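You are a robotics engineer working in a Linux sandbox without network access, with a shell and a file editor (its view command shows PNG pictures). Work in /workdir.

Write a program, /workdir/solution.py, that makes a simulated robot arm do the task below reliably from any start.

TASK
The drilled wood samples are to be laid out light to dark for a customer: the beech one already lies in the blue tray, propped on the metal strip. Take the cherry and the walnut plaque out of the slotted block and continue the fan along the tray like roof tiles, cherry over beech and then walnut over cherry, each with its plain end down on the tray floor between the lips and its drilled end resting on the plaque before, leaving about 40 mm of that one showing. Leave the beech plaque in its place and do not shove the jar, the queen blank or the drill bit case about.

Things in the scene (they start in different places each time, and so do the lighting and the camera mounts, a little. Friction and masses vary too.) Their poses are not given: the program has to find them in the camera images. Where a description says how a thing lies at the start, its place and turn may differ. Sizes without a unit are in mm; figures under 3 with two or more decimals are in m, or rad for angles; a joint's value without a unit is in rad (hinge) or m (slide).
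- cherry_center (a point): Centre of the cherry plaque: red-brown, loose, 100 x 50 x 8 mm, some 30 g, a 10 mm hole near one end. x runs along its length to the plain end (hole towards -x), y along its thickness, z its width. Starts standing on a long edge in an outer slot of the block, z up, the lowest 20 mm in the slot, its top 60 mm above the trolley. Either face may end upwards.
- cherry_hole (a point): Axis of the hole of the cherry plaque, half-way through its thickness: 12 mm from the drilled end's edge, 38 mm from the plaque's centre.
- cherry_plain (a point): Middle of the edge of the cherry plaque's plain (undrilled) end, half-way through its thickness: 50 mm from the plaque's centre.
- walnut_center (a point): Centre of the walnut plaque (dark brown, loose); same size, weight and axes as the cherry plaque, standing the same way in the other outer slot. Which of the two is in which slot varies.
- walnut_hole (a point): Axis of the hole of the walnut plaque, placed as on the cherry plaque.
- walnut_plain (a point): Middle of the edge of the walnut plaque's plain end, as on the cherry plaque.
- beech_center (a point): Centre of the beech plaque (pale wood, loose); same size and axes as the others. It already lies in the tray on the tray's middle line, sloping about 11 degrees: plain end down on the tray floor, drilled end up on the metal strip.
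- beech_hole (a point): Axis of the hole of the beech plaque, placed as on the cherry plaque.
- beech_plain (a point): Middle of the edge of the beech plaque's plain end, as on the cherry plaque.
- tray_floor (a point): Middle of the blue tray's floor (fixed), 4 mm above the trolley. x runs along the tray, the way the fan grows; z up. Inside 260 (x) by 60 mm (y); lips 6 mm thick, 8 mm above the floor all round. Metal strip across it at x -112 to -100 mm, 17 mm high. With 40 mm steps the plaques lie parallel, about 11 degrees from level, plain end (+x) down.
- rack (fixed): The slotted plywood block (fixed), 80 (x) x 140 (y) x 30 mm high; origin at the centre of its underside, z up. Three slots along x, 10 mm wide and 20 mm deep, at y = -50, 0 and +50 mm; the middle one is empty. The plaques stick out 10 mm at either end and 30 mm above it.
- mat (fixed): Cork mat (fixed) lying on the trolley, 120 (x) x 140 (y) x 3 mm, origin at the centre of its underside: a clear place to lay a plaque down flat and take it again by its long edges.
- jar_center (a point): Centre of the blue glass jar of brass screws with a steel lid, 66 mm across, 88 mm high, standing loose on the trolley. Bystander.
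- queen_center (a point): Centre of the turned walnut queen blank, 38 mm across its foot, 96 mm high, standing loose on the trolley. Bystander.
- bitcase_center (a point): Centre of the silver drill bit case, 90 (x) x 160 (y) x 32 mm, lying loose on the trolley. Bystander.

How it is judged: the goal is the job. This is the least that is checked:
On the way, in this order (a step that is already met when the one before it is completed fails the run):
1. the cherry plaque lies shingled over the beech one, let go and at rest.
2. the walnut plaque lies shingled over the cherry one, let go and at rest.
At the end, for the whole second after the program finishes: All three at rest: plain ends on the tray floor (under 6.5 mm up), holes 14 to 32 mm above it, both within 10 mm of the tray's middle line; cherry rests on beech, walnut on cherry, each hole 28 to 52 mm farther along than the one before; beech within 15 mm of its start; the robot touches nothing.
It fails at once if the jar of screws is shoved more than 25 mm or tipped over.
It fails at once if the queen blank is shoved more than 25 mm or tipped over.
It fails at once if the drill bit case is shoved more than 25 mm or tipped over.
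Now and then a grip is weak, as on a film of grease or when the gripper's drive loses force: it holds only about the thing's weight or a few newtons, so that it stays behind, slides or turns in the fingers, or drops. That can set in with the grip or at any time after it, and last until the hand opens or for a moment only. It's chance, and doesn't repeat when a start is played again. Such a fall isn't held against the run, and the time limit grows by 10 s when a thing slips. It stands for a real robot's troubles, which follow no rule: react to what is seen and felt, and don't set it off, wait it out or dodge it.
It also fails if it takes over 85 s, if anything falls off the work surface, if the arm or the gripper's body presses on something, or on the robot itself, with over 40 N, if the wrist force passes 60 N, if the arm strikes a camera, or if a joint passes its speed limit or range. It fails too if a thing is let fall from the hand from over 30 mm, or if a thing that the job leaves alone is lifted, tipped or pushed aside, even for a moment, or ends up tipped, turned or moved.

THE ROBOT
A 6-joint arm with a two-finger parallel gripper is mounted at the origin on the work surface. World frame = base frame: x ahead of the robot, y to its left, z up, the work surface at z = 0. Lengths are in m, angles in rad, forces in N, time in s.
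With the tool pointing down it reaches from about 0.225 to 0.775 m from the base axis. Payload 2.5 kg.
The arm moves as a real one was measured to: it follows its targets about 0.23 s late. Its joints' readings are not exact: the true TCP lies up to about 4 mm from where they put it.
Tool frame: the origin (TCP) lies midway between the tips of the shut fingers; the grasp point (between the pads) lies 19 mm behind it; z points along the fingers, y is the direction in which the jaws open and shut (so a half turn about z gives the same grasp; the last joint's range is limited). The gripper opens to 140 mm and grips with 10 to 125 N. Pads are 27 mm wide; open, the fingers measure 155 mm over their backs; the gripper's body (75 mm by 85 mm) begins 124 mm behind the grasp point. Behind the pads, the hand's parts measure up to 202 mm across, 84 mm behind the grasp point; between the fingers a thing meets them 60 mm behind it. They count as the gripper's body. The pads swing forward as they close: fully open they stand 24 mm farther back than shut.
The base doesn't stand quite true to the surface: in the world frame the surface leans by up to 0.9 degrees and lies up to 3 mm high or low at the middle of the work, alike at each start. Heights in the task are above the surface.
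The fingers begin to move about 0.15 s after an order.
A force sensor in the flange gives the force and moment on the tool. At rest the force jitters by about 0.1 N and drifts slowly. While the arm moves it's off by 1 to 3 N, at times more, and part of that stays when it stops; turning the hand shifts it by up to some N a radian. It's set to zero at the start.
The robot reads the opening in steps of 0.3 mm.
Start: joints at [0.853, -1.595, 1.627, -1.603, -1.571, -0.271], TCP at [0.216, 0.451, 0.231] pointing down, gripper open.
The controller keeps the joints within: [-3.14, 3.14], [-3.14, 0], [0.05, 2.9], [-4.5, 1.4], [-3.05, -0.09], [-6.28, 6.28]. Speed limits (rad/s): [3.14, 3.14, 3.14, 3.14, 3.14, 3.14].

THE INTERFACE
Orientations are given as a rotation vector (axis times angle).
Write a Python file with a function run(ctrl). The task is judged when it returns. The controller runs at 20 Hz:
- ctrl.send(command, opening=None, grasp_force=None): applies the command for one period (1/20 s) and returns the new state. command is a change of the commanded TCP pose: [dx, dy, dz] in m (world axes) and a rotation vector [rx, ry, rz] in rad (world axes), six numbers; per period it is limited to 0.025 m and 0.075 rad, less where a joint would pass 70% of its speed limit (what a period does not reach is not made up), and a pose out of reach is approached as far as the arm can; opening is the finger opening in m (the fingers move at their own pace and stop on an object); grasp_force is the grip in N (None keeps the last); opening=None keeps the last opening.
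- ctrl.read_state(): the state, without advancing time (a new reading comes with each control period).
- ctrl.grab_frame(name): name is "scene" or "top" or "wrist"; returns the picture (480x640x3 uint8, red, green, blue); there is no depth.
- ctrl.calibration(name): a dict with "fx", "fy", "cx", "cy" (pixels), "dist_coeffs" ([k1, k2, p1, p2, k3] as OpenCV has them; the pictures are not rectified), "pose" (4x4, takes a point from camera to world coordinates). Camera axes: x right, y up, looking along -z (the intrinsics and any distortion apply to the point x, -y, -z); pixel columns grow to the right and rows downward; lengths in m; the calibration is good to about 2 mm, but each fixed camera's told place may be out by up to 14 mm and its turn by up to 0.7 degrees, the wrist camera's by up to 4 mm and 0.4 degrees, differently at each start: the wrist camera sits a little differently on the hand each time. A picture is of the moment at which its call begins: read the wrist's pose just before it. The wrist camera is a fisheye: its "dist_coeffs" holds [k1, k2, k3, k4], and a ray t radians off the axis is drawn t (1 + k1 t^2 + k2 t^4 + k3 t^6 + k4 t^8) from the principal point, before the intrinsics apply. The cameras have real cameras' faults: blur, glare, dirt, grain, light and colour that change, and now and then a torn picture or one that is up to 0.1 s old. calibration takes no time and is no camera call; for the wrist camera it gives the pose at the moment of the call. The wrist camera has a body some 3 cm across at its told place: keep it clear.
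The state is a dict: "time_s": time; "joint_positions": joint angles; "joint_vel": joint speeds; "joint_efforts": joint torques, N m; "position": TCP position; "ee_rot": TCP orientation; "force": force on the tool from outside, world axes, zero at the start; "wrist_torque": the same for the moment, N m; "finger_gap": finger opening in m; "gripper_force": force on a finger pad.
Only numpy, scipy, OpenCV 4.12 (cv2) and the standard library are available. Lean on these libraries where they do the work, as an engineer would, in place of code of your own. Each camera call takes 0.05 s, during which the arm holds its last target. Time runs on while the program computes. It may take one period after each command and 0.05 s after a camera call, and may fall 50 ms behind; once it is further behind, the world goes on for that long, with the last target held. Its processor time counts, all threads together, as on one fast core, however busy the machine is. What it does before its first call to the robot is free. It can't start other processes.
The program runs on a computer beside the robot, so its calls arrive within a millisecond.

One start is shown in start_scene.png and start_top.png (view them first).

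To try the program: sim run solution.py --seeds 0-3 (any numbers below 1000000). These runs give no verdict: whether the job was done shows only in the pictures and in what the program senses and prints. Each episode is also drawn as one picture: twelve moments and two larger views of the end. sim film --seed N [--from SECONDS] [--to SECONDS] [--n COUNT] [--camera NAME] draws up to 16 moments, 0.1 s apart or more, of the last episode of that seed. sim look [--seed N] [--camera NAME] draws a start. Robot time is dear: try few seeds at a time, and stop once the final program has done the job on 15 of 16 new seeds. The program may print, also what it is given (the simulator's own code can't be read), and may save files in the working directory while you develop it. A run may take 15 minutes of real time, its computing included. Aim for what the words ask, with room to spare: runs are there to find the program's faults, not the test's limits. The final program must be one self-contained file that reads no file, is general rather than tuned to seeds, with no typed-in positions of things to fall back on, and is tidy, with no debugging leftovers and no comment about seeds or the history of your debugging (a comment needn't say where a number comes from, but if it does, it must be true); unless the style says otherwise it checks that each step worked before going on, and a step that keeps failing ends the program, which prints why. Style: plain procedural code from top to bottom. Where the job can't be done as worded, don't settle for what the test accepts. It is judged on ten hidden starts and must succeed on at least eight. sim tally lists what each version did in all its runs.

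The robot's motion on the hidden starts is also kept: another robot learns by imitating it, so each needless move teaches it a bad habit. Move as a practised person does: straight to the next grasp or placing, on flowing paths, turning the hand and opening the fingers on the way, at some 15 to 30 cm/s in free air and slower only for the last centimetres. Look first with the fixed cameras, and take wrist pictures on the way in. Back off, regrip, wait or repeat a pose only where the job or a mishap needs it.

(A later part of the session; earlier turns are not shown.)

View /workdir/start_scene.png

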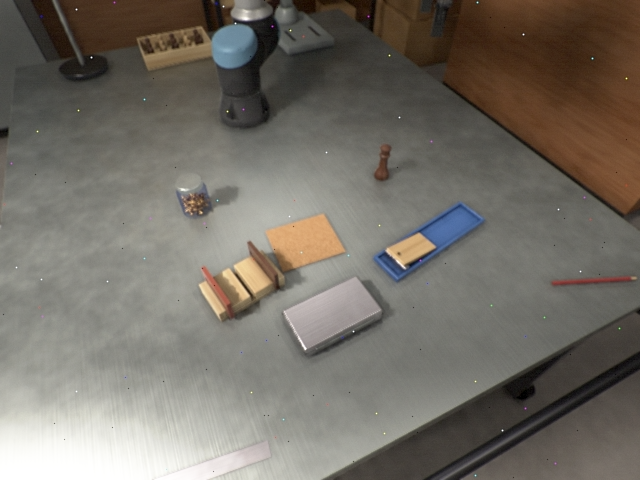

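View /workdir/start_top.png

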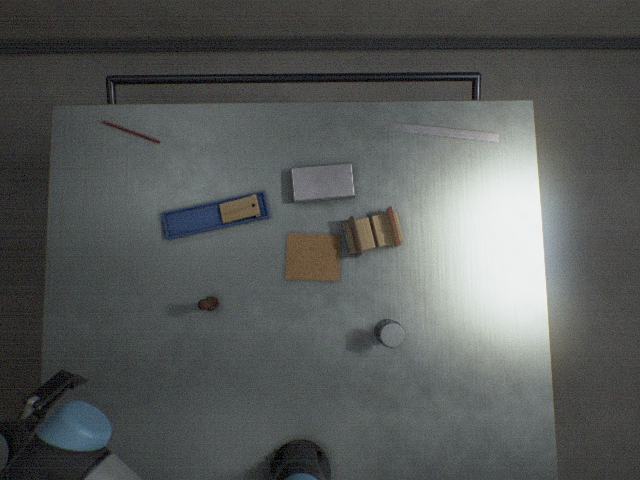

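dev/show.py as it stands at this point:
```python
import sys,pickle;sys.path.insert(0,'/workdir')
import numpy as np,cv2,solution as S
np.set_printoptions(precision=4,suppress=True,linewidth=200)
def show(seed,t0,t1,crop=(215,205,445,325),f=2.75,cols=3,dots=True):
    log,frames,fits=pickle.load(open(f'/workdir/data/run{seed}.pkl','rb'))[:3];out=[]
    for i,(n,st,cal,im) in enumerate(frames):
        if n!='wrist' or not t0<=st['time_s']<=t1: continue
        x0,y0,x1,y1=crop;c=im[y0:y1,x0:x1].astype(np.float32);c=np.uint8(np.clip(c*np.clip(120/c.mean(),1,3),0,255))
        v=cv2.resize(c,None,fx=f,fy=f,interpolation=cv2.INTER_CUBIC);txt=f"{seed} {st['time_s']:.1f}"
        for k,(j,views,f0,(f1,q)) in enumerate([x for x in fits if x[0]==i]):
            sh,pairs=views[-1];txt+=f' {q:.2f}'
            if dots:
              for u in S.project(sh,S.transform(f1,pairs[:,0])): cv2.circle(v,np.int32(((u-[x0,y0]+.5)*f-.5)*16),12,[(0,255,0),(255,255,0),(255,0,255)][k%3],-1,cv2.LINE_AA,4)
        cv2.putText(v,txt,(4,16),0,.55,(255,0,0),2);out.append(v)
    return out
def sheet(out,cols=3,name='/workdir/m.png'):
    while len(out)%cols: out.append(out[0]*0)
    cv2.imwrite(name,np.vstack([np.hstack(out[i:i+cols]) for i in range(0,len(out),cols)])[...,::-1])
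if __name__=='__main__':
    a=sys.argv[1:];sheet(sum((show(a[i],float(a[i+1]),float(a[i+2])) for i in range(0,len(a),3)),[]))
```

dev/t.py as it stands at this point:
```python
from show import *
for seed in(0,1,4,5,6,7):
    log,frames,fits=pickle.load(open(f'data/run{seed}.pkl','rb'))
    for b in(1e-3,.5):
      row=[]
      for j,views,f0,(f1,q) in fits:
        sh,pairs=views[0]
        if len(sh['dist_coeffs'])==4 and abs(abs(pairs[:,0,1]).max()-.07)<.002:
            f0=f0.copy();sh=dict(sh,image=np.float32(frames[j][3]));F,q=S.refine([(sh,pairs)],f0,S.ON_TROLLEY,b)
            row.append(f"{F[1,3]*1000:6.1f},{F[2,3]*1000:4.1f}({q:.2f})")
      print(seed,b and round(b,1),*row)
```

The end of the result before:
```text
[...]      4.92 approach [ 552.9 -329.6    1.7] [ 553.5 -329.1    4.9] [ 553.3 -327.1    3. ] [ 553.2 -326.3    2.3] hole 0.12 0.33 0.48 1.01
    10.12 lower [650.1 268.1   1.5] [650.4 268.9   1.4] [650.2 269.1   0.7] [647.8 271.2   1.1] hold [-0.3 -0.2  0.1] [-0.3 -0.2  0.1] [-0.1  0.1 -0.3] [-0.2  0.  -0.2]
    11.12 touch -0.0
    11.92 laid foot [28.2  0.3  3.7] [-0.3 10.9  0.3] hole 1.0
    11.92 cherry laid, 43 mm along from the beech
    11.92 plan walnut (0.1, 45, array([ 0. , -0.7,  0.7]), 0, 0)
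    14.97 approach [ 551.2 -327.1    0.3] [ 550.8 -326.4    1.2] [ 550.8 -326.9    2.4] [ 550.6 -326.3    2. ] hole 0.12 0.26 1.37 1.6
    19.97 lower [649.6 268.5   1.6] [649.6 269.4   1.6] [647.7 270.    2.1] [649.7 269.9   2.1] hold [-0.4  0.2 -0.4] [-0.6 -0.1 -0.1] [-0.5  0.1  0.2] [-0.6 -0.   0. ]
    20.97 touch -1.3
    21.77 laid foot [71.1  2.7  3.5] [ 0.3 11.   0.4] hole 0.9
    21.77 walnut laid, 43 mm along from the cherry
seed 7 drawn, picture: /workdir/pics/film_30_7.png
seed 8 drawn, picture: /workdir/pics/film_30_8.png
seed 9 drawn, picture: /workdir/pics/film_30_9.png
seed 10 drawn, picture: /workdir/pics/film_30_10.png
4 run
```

```bash
cd /workdir; python3 dev/show.py 9 22 25 7 17 21; python3 - <<'E'
import pickle,numpy as np
np.set_printoptions(precision=4,suppress=True,linewidth=200)
log=pickle.load(open('data/run9.pkl','rb'))[0]
for c,o,s in log:
    if 14.8<s['time_s']<16.4: print(round(s['time_s'],2),o,s['position'],round(s['finger_gap'],4),s['force'].round(1),round(s['gripper_force'],1))
E
```

View /workdir/m.png

View /workdir/pics/film_30_9.png

```text
14.83 0.109 [ 0.5849 -0.1765  0.0239] 0.1119 [-6.  -1.  -0.6] 0.0
14.88 0.106 [ 0.5848 -0.1762  0.0227] 0.1119 [-5.5 -0.3 -0.8] 0.0
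14.93 0.103 [ 0.5848 -0.176   0.0217] 0.1119 [-4.8 -0.9 -1. ] 0.0
14.98 0.1 [ 0.5848 -0.1758  0.021 ] 0.1091 [-5.4 -0.7 -0.8] 0.0
15.03 0.097 [ 0.5848 -0.1756  0.0205] 0.1061 [-5.3 -0.7 -0.8] 0.0
15.08 0.094 [ 0.5848 -0.1755  0.0202] 0.103 [-5.5  0.  -1.3] 0.0
15.13 0.084 [ 0.5848 -0.1755  0.0199] 0.1 [-5.5 -0.3 -0.6] 0.1
15.18 0.084 [ 0.5848 -0.1755  0.0202] 0.0981 [-5.8 -2.8  7. ] 28.4
15.23 0.084 [ 0.5849 -0.1756  0.0202] 0.0978 [-6.  -2.9  8.1] 30.8
15.28 None [ 0.5848 -0.1755  0.0203] 0.0978 [-5.6 -2.6  6.6] 30.9
15.33 None [ 0.5848 -0.1756  0.0204] 0.0978 [-5.3 -1.3  1. ] 32.3
15.38 None [ 0.5848 -0.1756  0.0204] 0.0978 [-5.2 -1.2 -0.2] 32.1
15.43 None [ 0.5848 -0.1756  0.0205] 0.0994 [-5.3 -0.9 -1.4] 7.7
15.48 None [ 0.5848 -0.1755  0.0209] 0.0997 [-5.3 -1.3 -1.2] 2.8
15.53 None [ 0.5848 -0.1755  0.0216] 0.0997 [-5.4 -1.1 -1.5] 2.3
15.58 None [ 0.5848 -0.1755  0.0228] 0.0997 [-5.2 -0.6 -1.8] 2.2
15.63 None [ 0.5848 -0.1755  0.0246] 0.0997 [-5.3 -1.  -1.1] 2.2
15.68 None [ 0.5848 -0.1755  0.0271] 0.0997 [-5.1 -0.7 -2.2] 2.2
15.73 None [ 0.5848 -0.1755  0.0303] 0.0997 [-5.1  0.2 -1.5] 2.2
15.78 None [ 0.5848 -0.1755  0.0343] 0.0997 [-6.5 -0.3 -2.1] 2.2
15.83 None [ 0.5848 -0.1756  0.039 ] 0.0997 [-6.  -1.  -1.3] 2.2
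15.88 None [ 0.5849 -0.1756  0.0445] 0.0997 [-5.7 -1.6 -2.4] 1.7
15.93 None [ 0.5849 -0.1756  0.0508] 0.0997 [-5.7 -0.9 -1.9] 0.5
15.98 None [ 0.585  -0.1757  0.058 ] 0.0892 [-5.4 -0.3 -2. ] 0.0
16.03 0.12000000000000001 [ 0.585  -0.1757  0.0659] 0.0842 [-6.3 -1.6 -1.9] 0.0
16.08 0.12000000000000001 [ 0.5851 -0.1757  0.0738] 0.0839 [-5.5  0.3 -0.6] 0.0
16.13 0.12000000000000001 [ 0.5852 -0.1756  0.0804] 0.0839 [-5.8  0.1 -0.9] 0.0
16.18 0.12000000000000001 [ 0.5852 -0.1756  0.0855] 0.0939 [-6.5 -0.3 -0.4] 0.0
16.23 0.12000000000000001 [ 0.5851 -0.1754  0.0894] 0.1064 [-5.4 -0.6 -1.7] 0.0
16.28 0.12000000000000001 [ 0.585  -0.1753  0.0928] 0.1183 [-5.6 -0.7 -1.2] 0.0
16.33 0.12000000000000001 [ 0.585  -0.1753  0.0963] 0.1199 [-5.4 -1.  -1.5] 0.0
16.38 0.12000000000000001 [ 0.5849 -0.1752  0.1   ] 0.1199 [-4.7 -0.1 -1.4] 0.0
```

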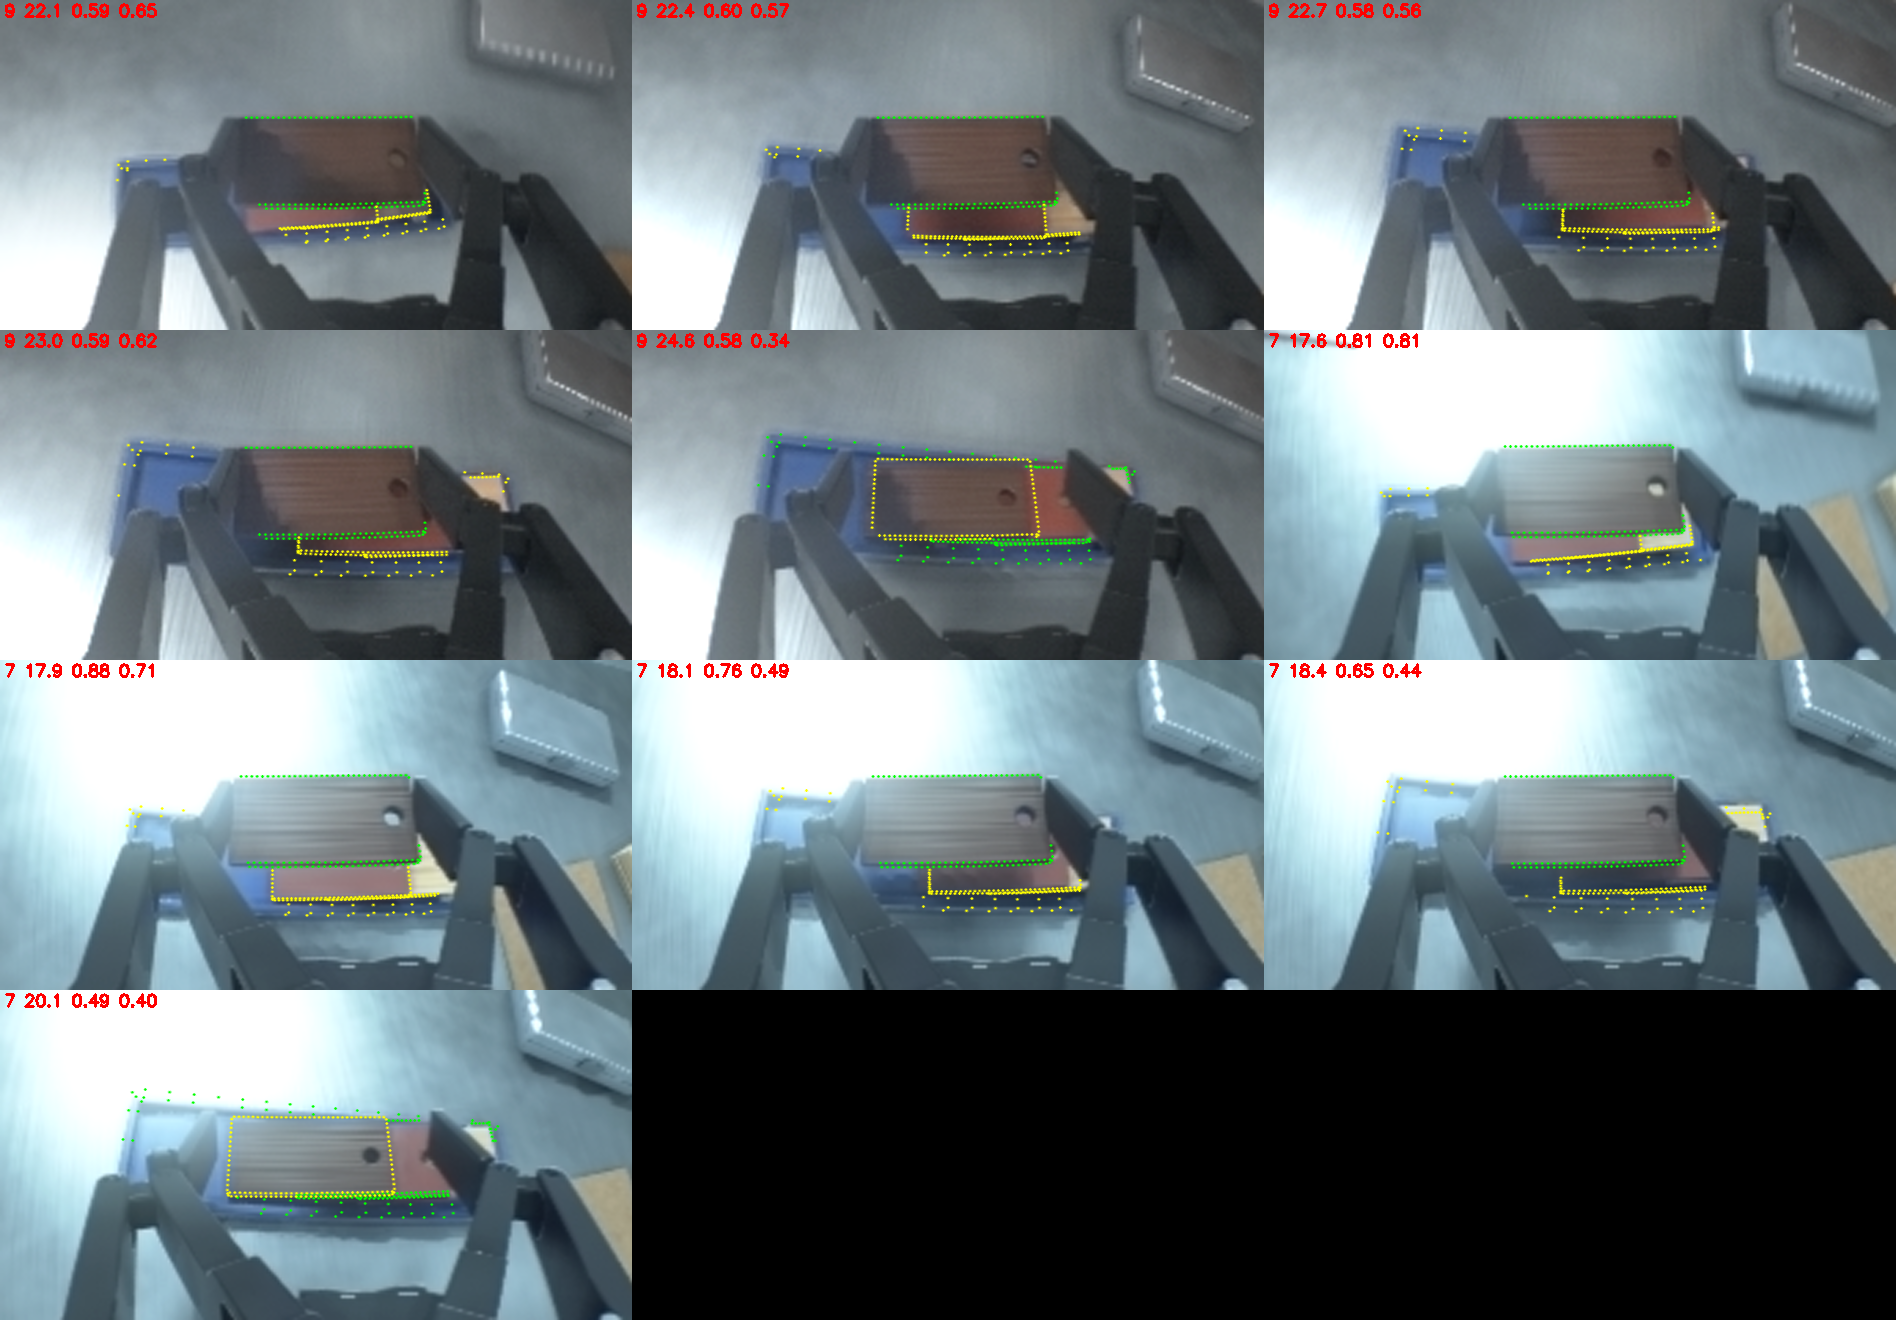

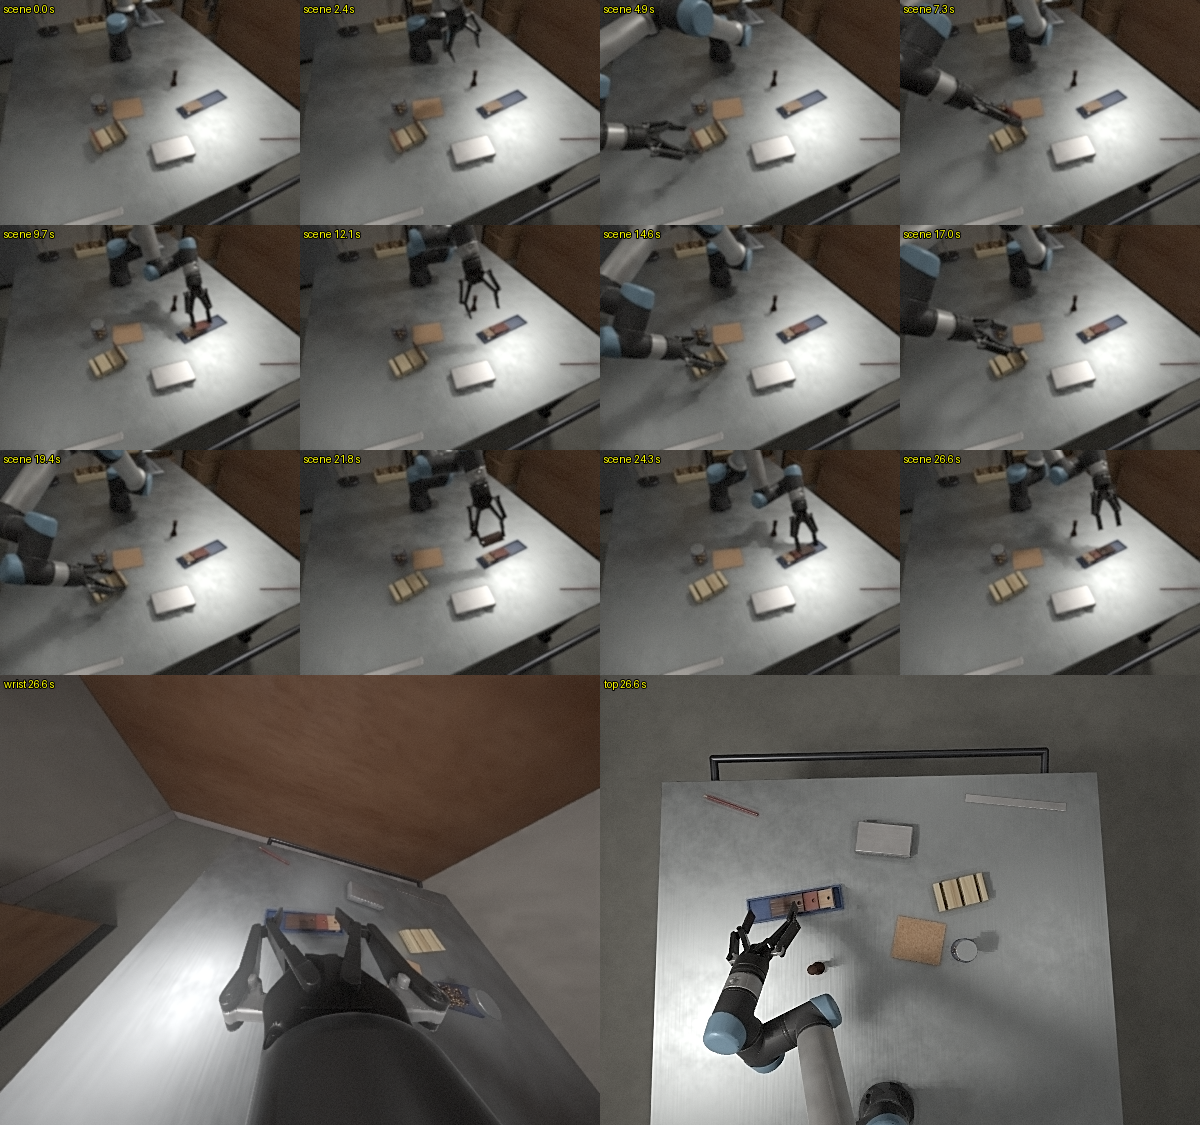

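```bash
cd /workdir; cat > dev/bench.py <<'E'
from show import *
import itertools
def search(shot,frame,pairs,shifts,faint,power,pen,blur):
    pixels = S.project(shot, S.transform(frame, pairs[:, 0]))
    corner = np.clip(pixels.min(0) - 30, 0, (600, 440)).astype(int);end = np.maximum(pixels.max(0) + 30, corner + 8).astype(int)
    field = S.edge_field(shot["image"][corner[1]:end[1], corner[0]:end[0]], faint)
    if blur: field=cv2.GaussianBlur(field,(0,0),blur)
    pixels, normal, moves = S.draw_edges(shot, frame, pairs)
    moved = np.float32(shifts) @ np.float32(moves.transpose(1, 0, 2).reshape(3, -1))
    found = S.sample(field, moved.reshape(len(shifts), -1, 2) + np.float32(pixels - corner))
    ax=abs(pairs[:,1]-pairs[:,0]).argmax(1);w=np.bincount(ax)[ax]**-power;w/=w.sum()
    sc=found.reshape(len(shifts), -1) @ np.float32(S.doubled(normal)*w[:,None]).ravel()-pen*S.norm(shifts,axis=1)/.01
    return frame@S.pose(shifts[sc.argmax()])
cases=[]
for seed in map(int,sys.argv[1:]):
    log,frames,fits,_=pickle.load(open(f'data/run{seed}.pkl','rb'));groups={}
    for j,views,f0,(f1,q) in fits:
        sh,pairs=views[0];t=frames[j][1]['time_s']
        if len(sh['dist_coeffs'])!=4 or t<2: continue
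        sh=dict(sh,image=np.float32(frames[j][3]));ext=abs(pairs[:,0]).max(0)
        if ext[0]>.07 and sh['gap']<.1: groups.setdefault(('tray',len([1 for k in groups if k[0]=='tray' and t-groups[k][0][3]>2])),[]).append((sh,pairs,f1,t))
        elif ext[1]>.06: groups.setdefault(('rack',len([1 for k in groups if k[0]=='rack' and t-groups[k][0][3]>2])),[]).append((sh,pairs,f1,t))
        elif ext[0]<.052 and sh['gap']>.11 and abs(f1[2,2])>.9 and sh['gap']<.116:
            ref=f1@S.pose((.005*(seed==9 and t>20),0,0));cases.append(('laid',sh,pairs,ref,S.AT_REST))
    for (k,_),g in groups.items():
        ref=g[1][2].copy();ref[:3,3]=np.median([x[2][:3,3] for x in (g[:3] if k=='tray' else g[1:])],0)
        cases+=[(k+str(i),x[0],x[1],ref,S.TRAY_PLAY if k=='tray' else S.RACK_PLAY) for i,x in enumerate(g)]
for step,faint,power,pen,blur in [(.002,.08,0.,0,0),(.001,.08,0.,0,0),(.002,.08,.5,0,0),(.001,.08,.5,0,0),(.001,.08,1.,0,0),(.001,.15,.5,0,0),(.001,.04,.5,0,0),(.002,.08,.5,0,.8),(.001,.08,.5,.05,0),(.001,.15,1.,.03,0)]:
    rng=np.random.default_rng(0);err={}
    for k,sh,pairs,ref,play in cases:
        for r in range(4):
            f=ref@S.pose(rng.uniform(-1,1,3)*[.005,.005,.0015])
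            f=search(sh,f,pairs[::1+len(pairs)//200],S.grid((.01,.01,0),step),faint,power,pen,blur);f,q=S.refine([(sh,pairs)],f,play)
            err.setdefault(k,[]).append(S.norm((S.inv(ref)@f)[:2,3])>.003)
    print(step,faint,power,pen,blur,{k:int(np.sum(v)) for k,v in sorted(err.items())},len(err['laid']))
E
python3 dev/bench.py 7 8 9 10
```

```text
0.002 0.08 0.0 0 0 {'laid': 3, 'rack0': 4, 'rack1': 0, 'rack2': 0, 'rack3': 0, 'tray0': 0, 'tray1': 0, 'tray2': 6, 'tray3': 3} 32
0.001 0.08 0.0 0 0 {'laid': 2, 'rack0': 4, 'rack1': 0, 'rack2': 0, 'rack3': 0, 'tray0': 0, 'tray1': 0, 'tray2': 5, 'tray3': 6} 32
0.002 0.08 0.5 0 0 {'laid': 2, 'rack0': 4, 'rack1': 0, 'rack2': 0, 'rack3': 0, 'tray0': 0, 'tray1': 0, 'tray2': 0, 'tray3': 5} 32
0.001 0.08 0.5 0 0 {'laid': 1, 'rack0': 4, 'rack1': 0, 'rack2': 0, 'rack3': 0, 'tray0': 0, 'tray1': 0, 'tray2': 0, 'tray3': 8} 32
0.001 0.08 1.0 0 0 {'laid': 5, 'rack0': 4, 'rack1': 0, 'rack2': 0, 'rack3': 0, 'tray0': 0, 'tray1': 0, 'tray2': 3, 'tray3': 11} 32
0.001 0.15 0.5 0 0 {'laid': 5, 'rack0': 4, 'rack1': 0, 'rack2': 0, 'rack3': 0, 'tray0': 0, 'tray1': 0, 'tray2': 6, 'tray3': 11} 32
0.001 0.04 0.5 0 0 {'laid': 0, 'rack0': 3, 'rack1': 0, 'rack2': 0, 'rack3': 0, 'tray0': 0, 'tray1': 0, 'tray2': 0, 'tray3': 8} 32
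0.002 0.08 0.5 0 0.8 {'laid': 1, 'rack0': 4, 'rack1': 0, 'rack2': 0, 'rack3': 0, 'tray0': 0, 'tray1': 0, 'tray2': 0, 'tray3': 5} 32
0.001 0.08 0.5 0.05 0 {'laid': 0, 'rack0': 4, 'rack1': 0, 'rack2': 0, 'rack3': 0, 'tray0': 0, 'tray1': 0, 'tray2': 0, 'tray3': 8} 32
0.001 0.15 1.0 0.03 0 {'laid': 7, 'rack0': 4, 'rack1': 0, 'rack2': 0, 'rack3': 0, 'tray0': 0, 'tray1': 0, 'tray2': 2, 'tray3': 11} 32
```

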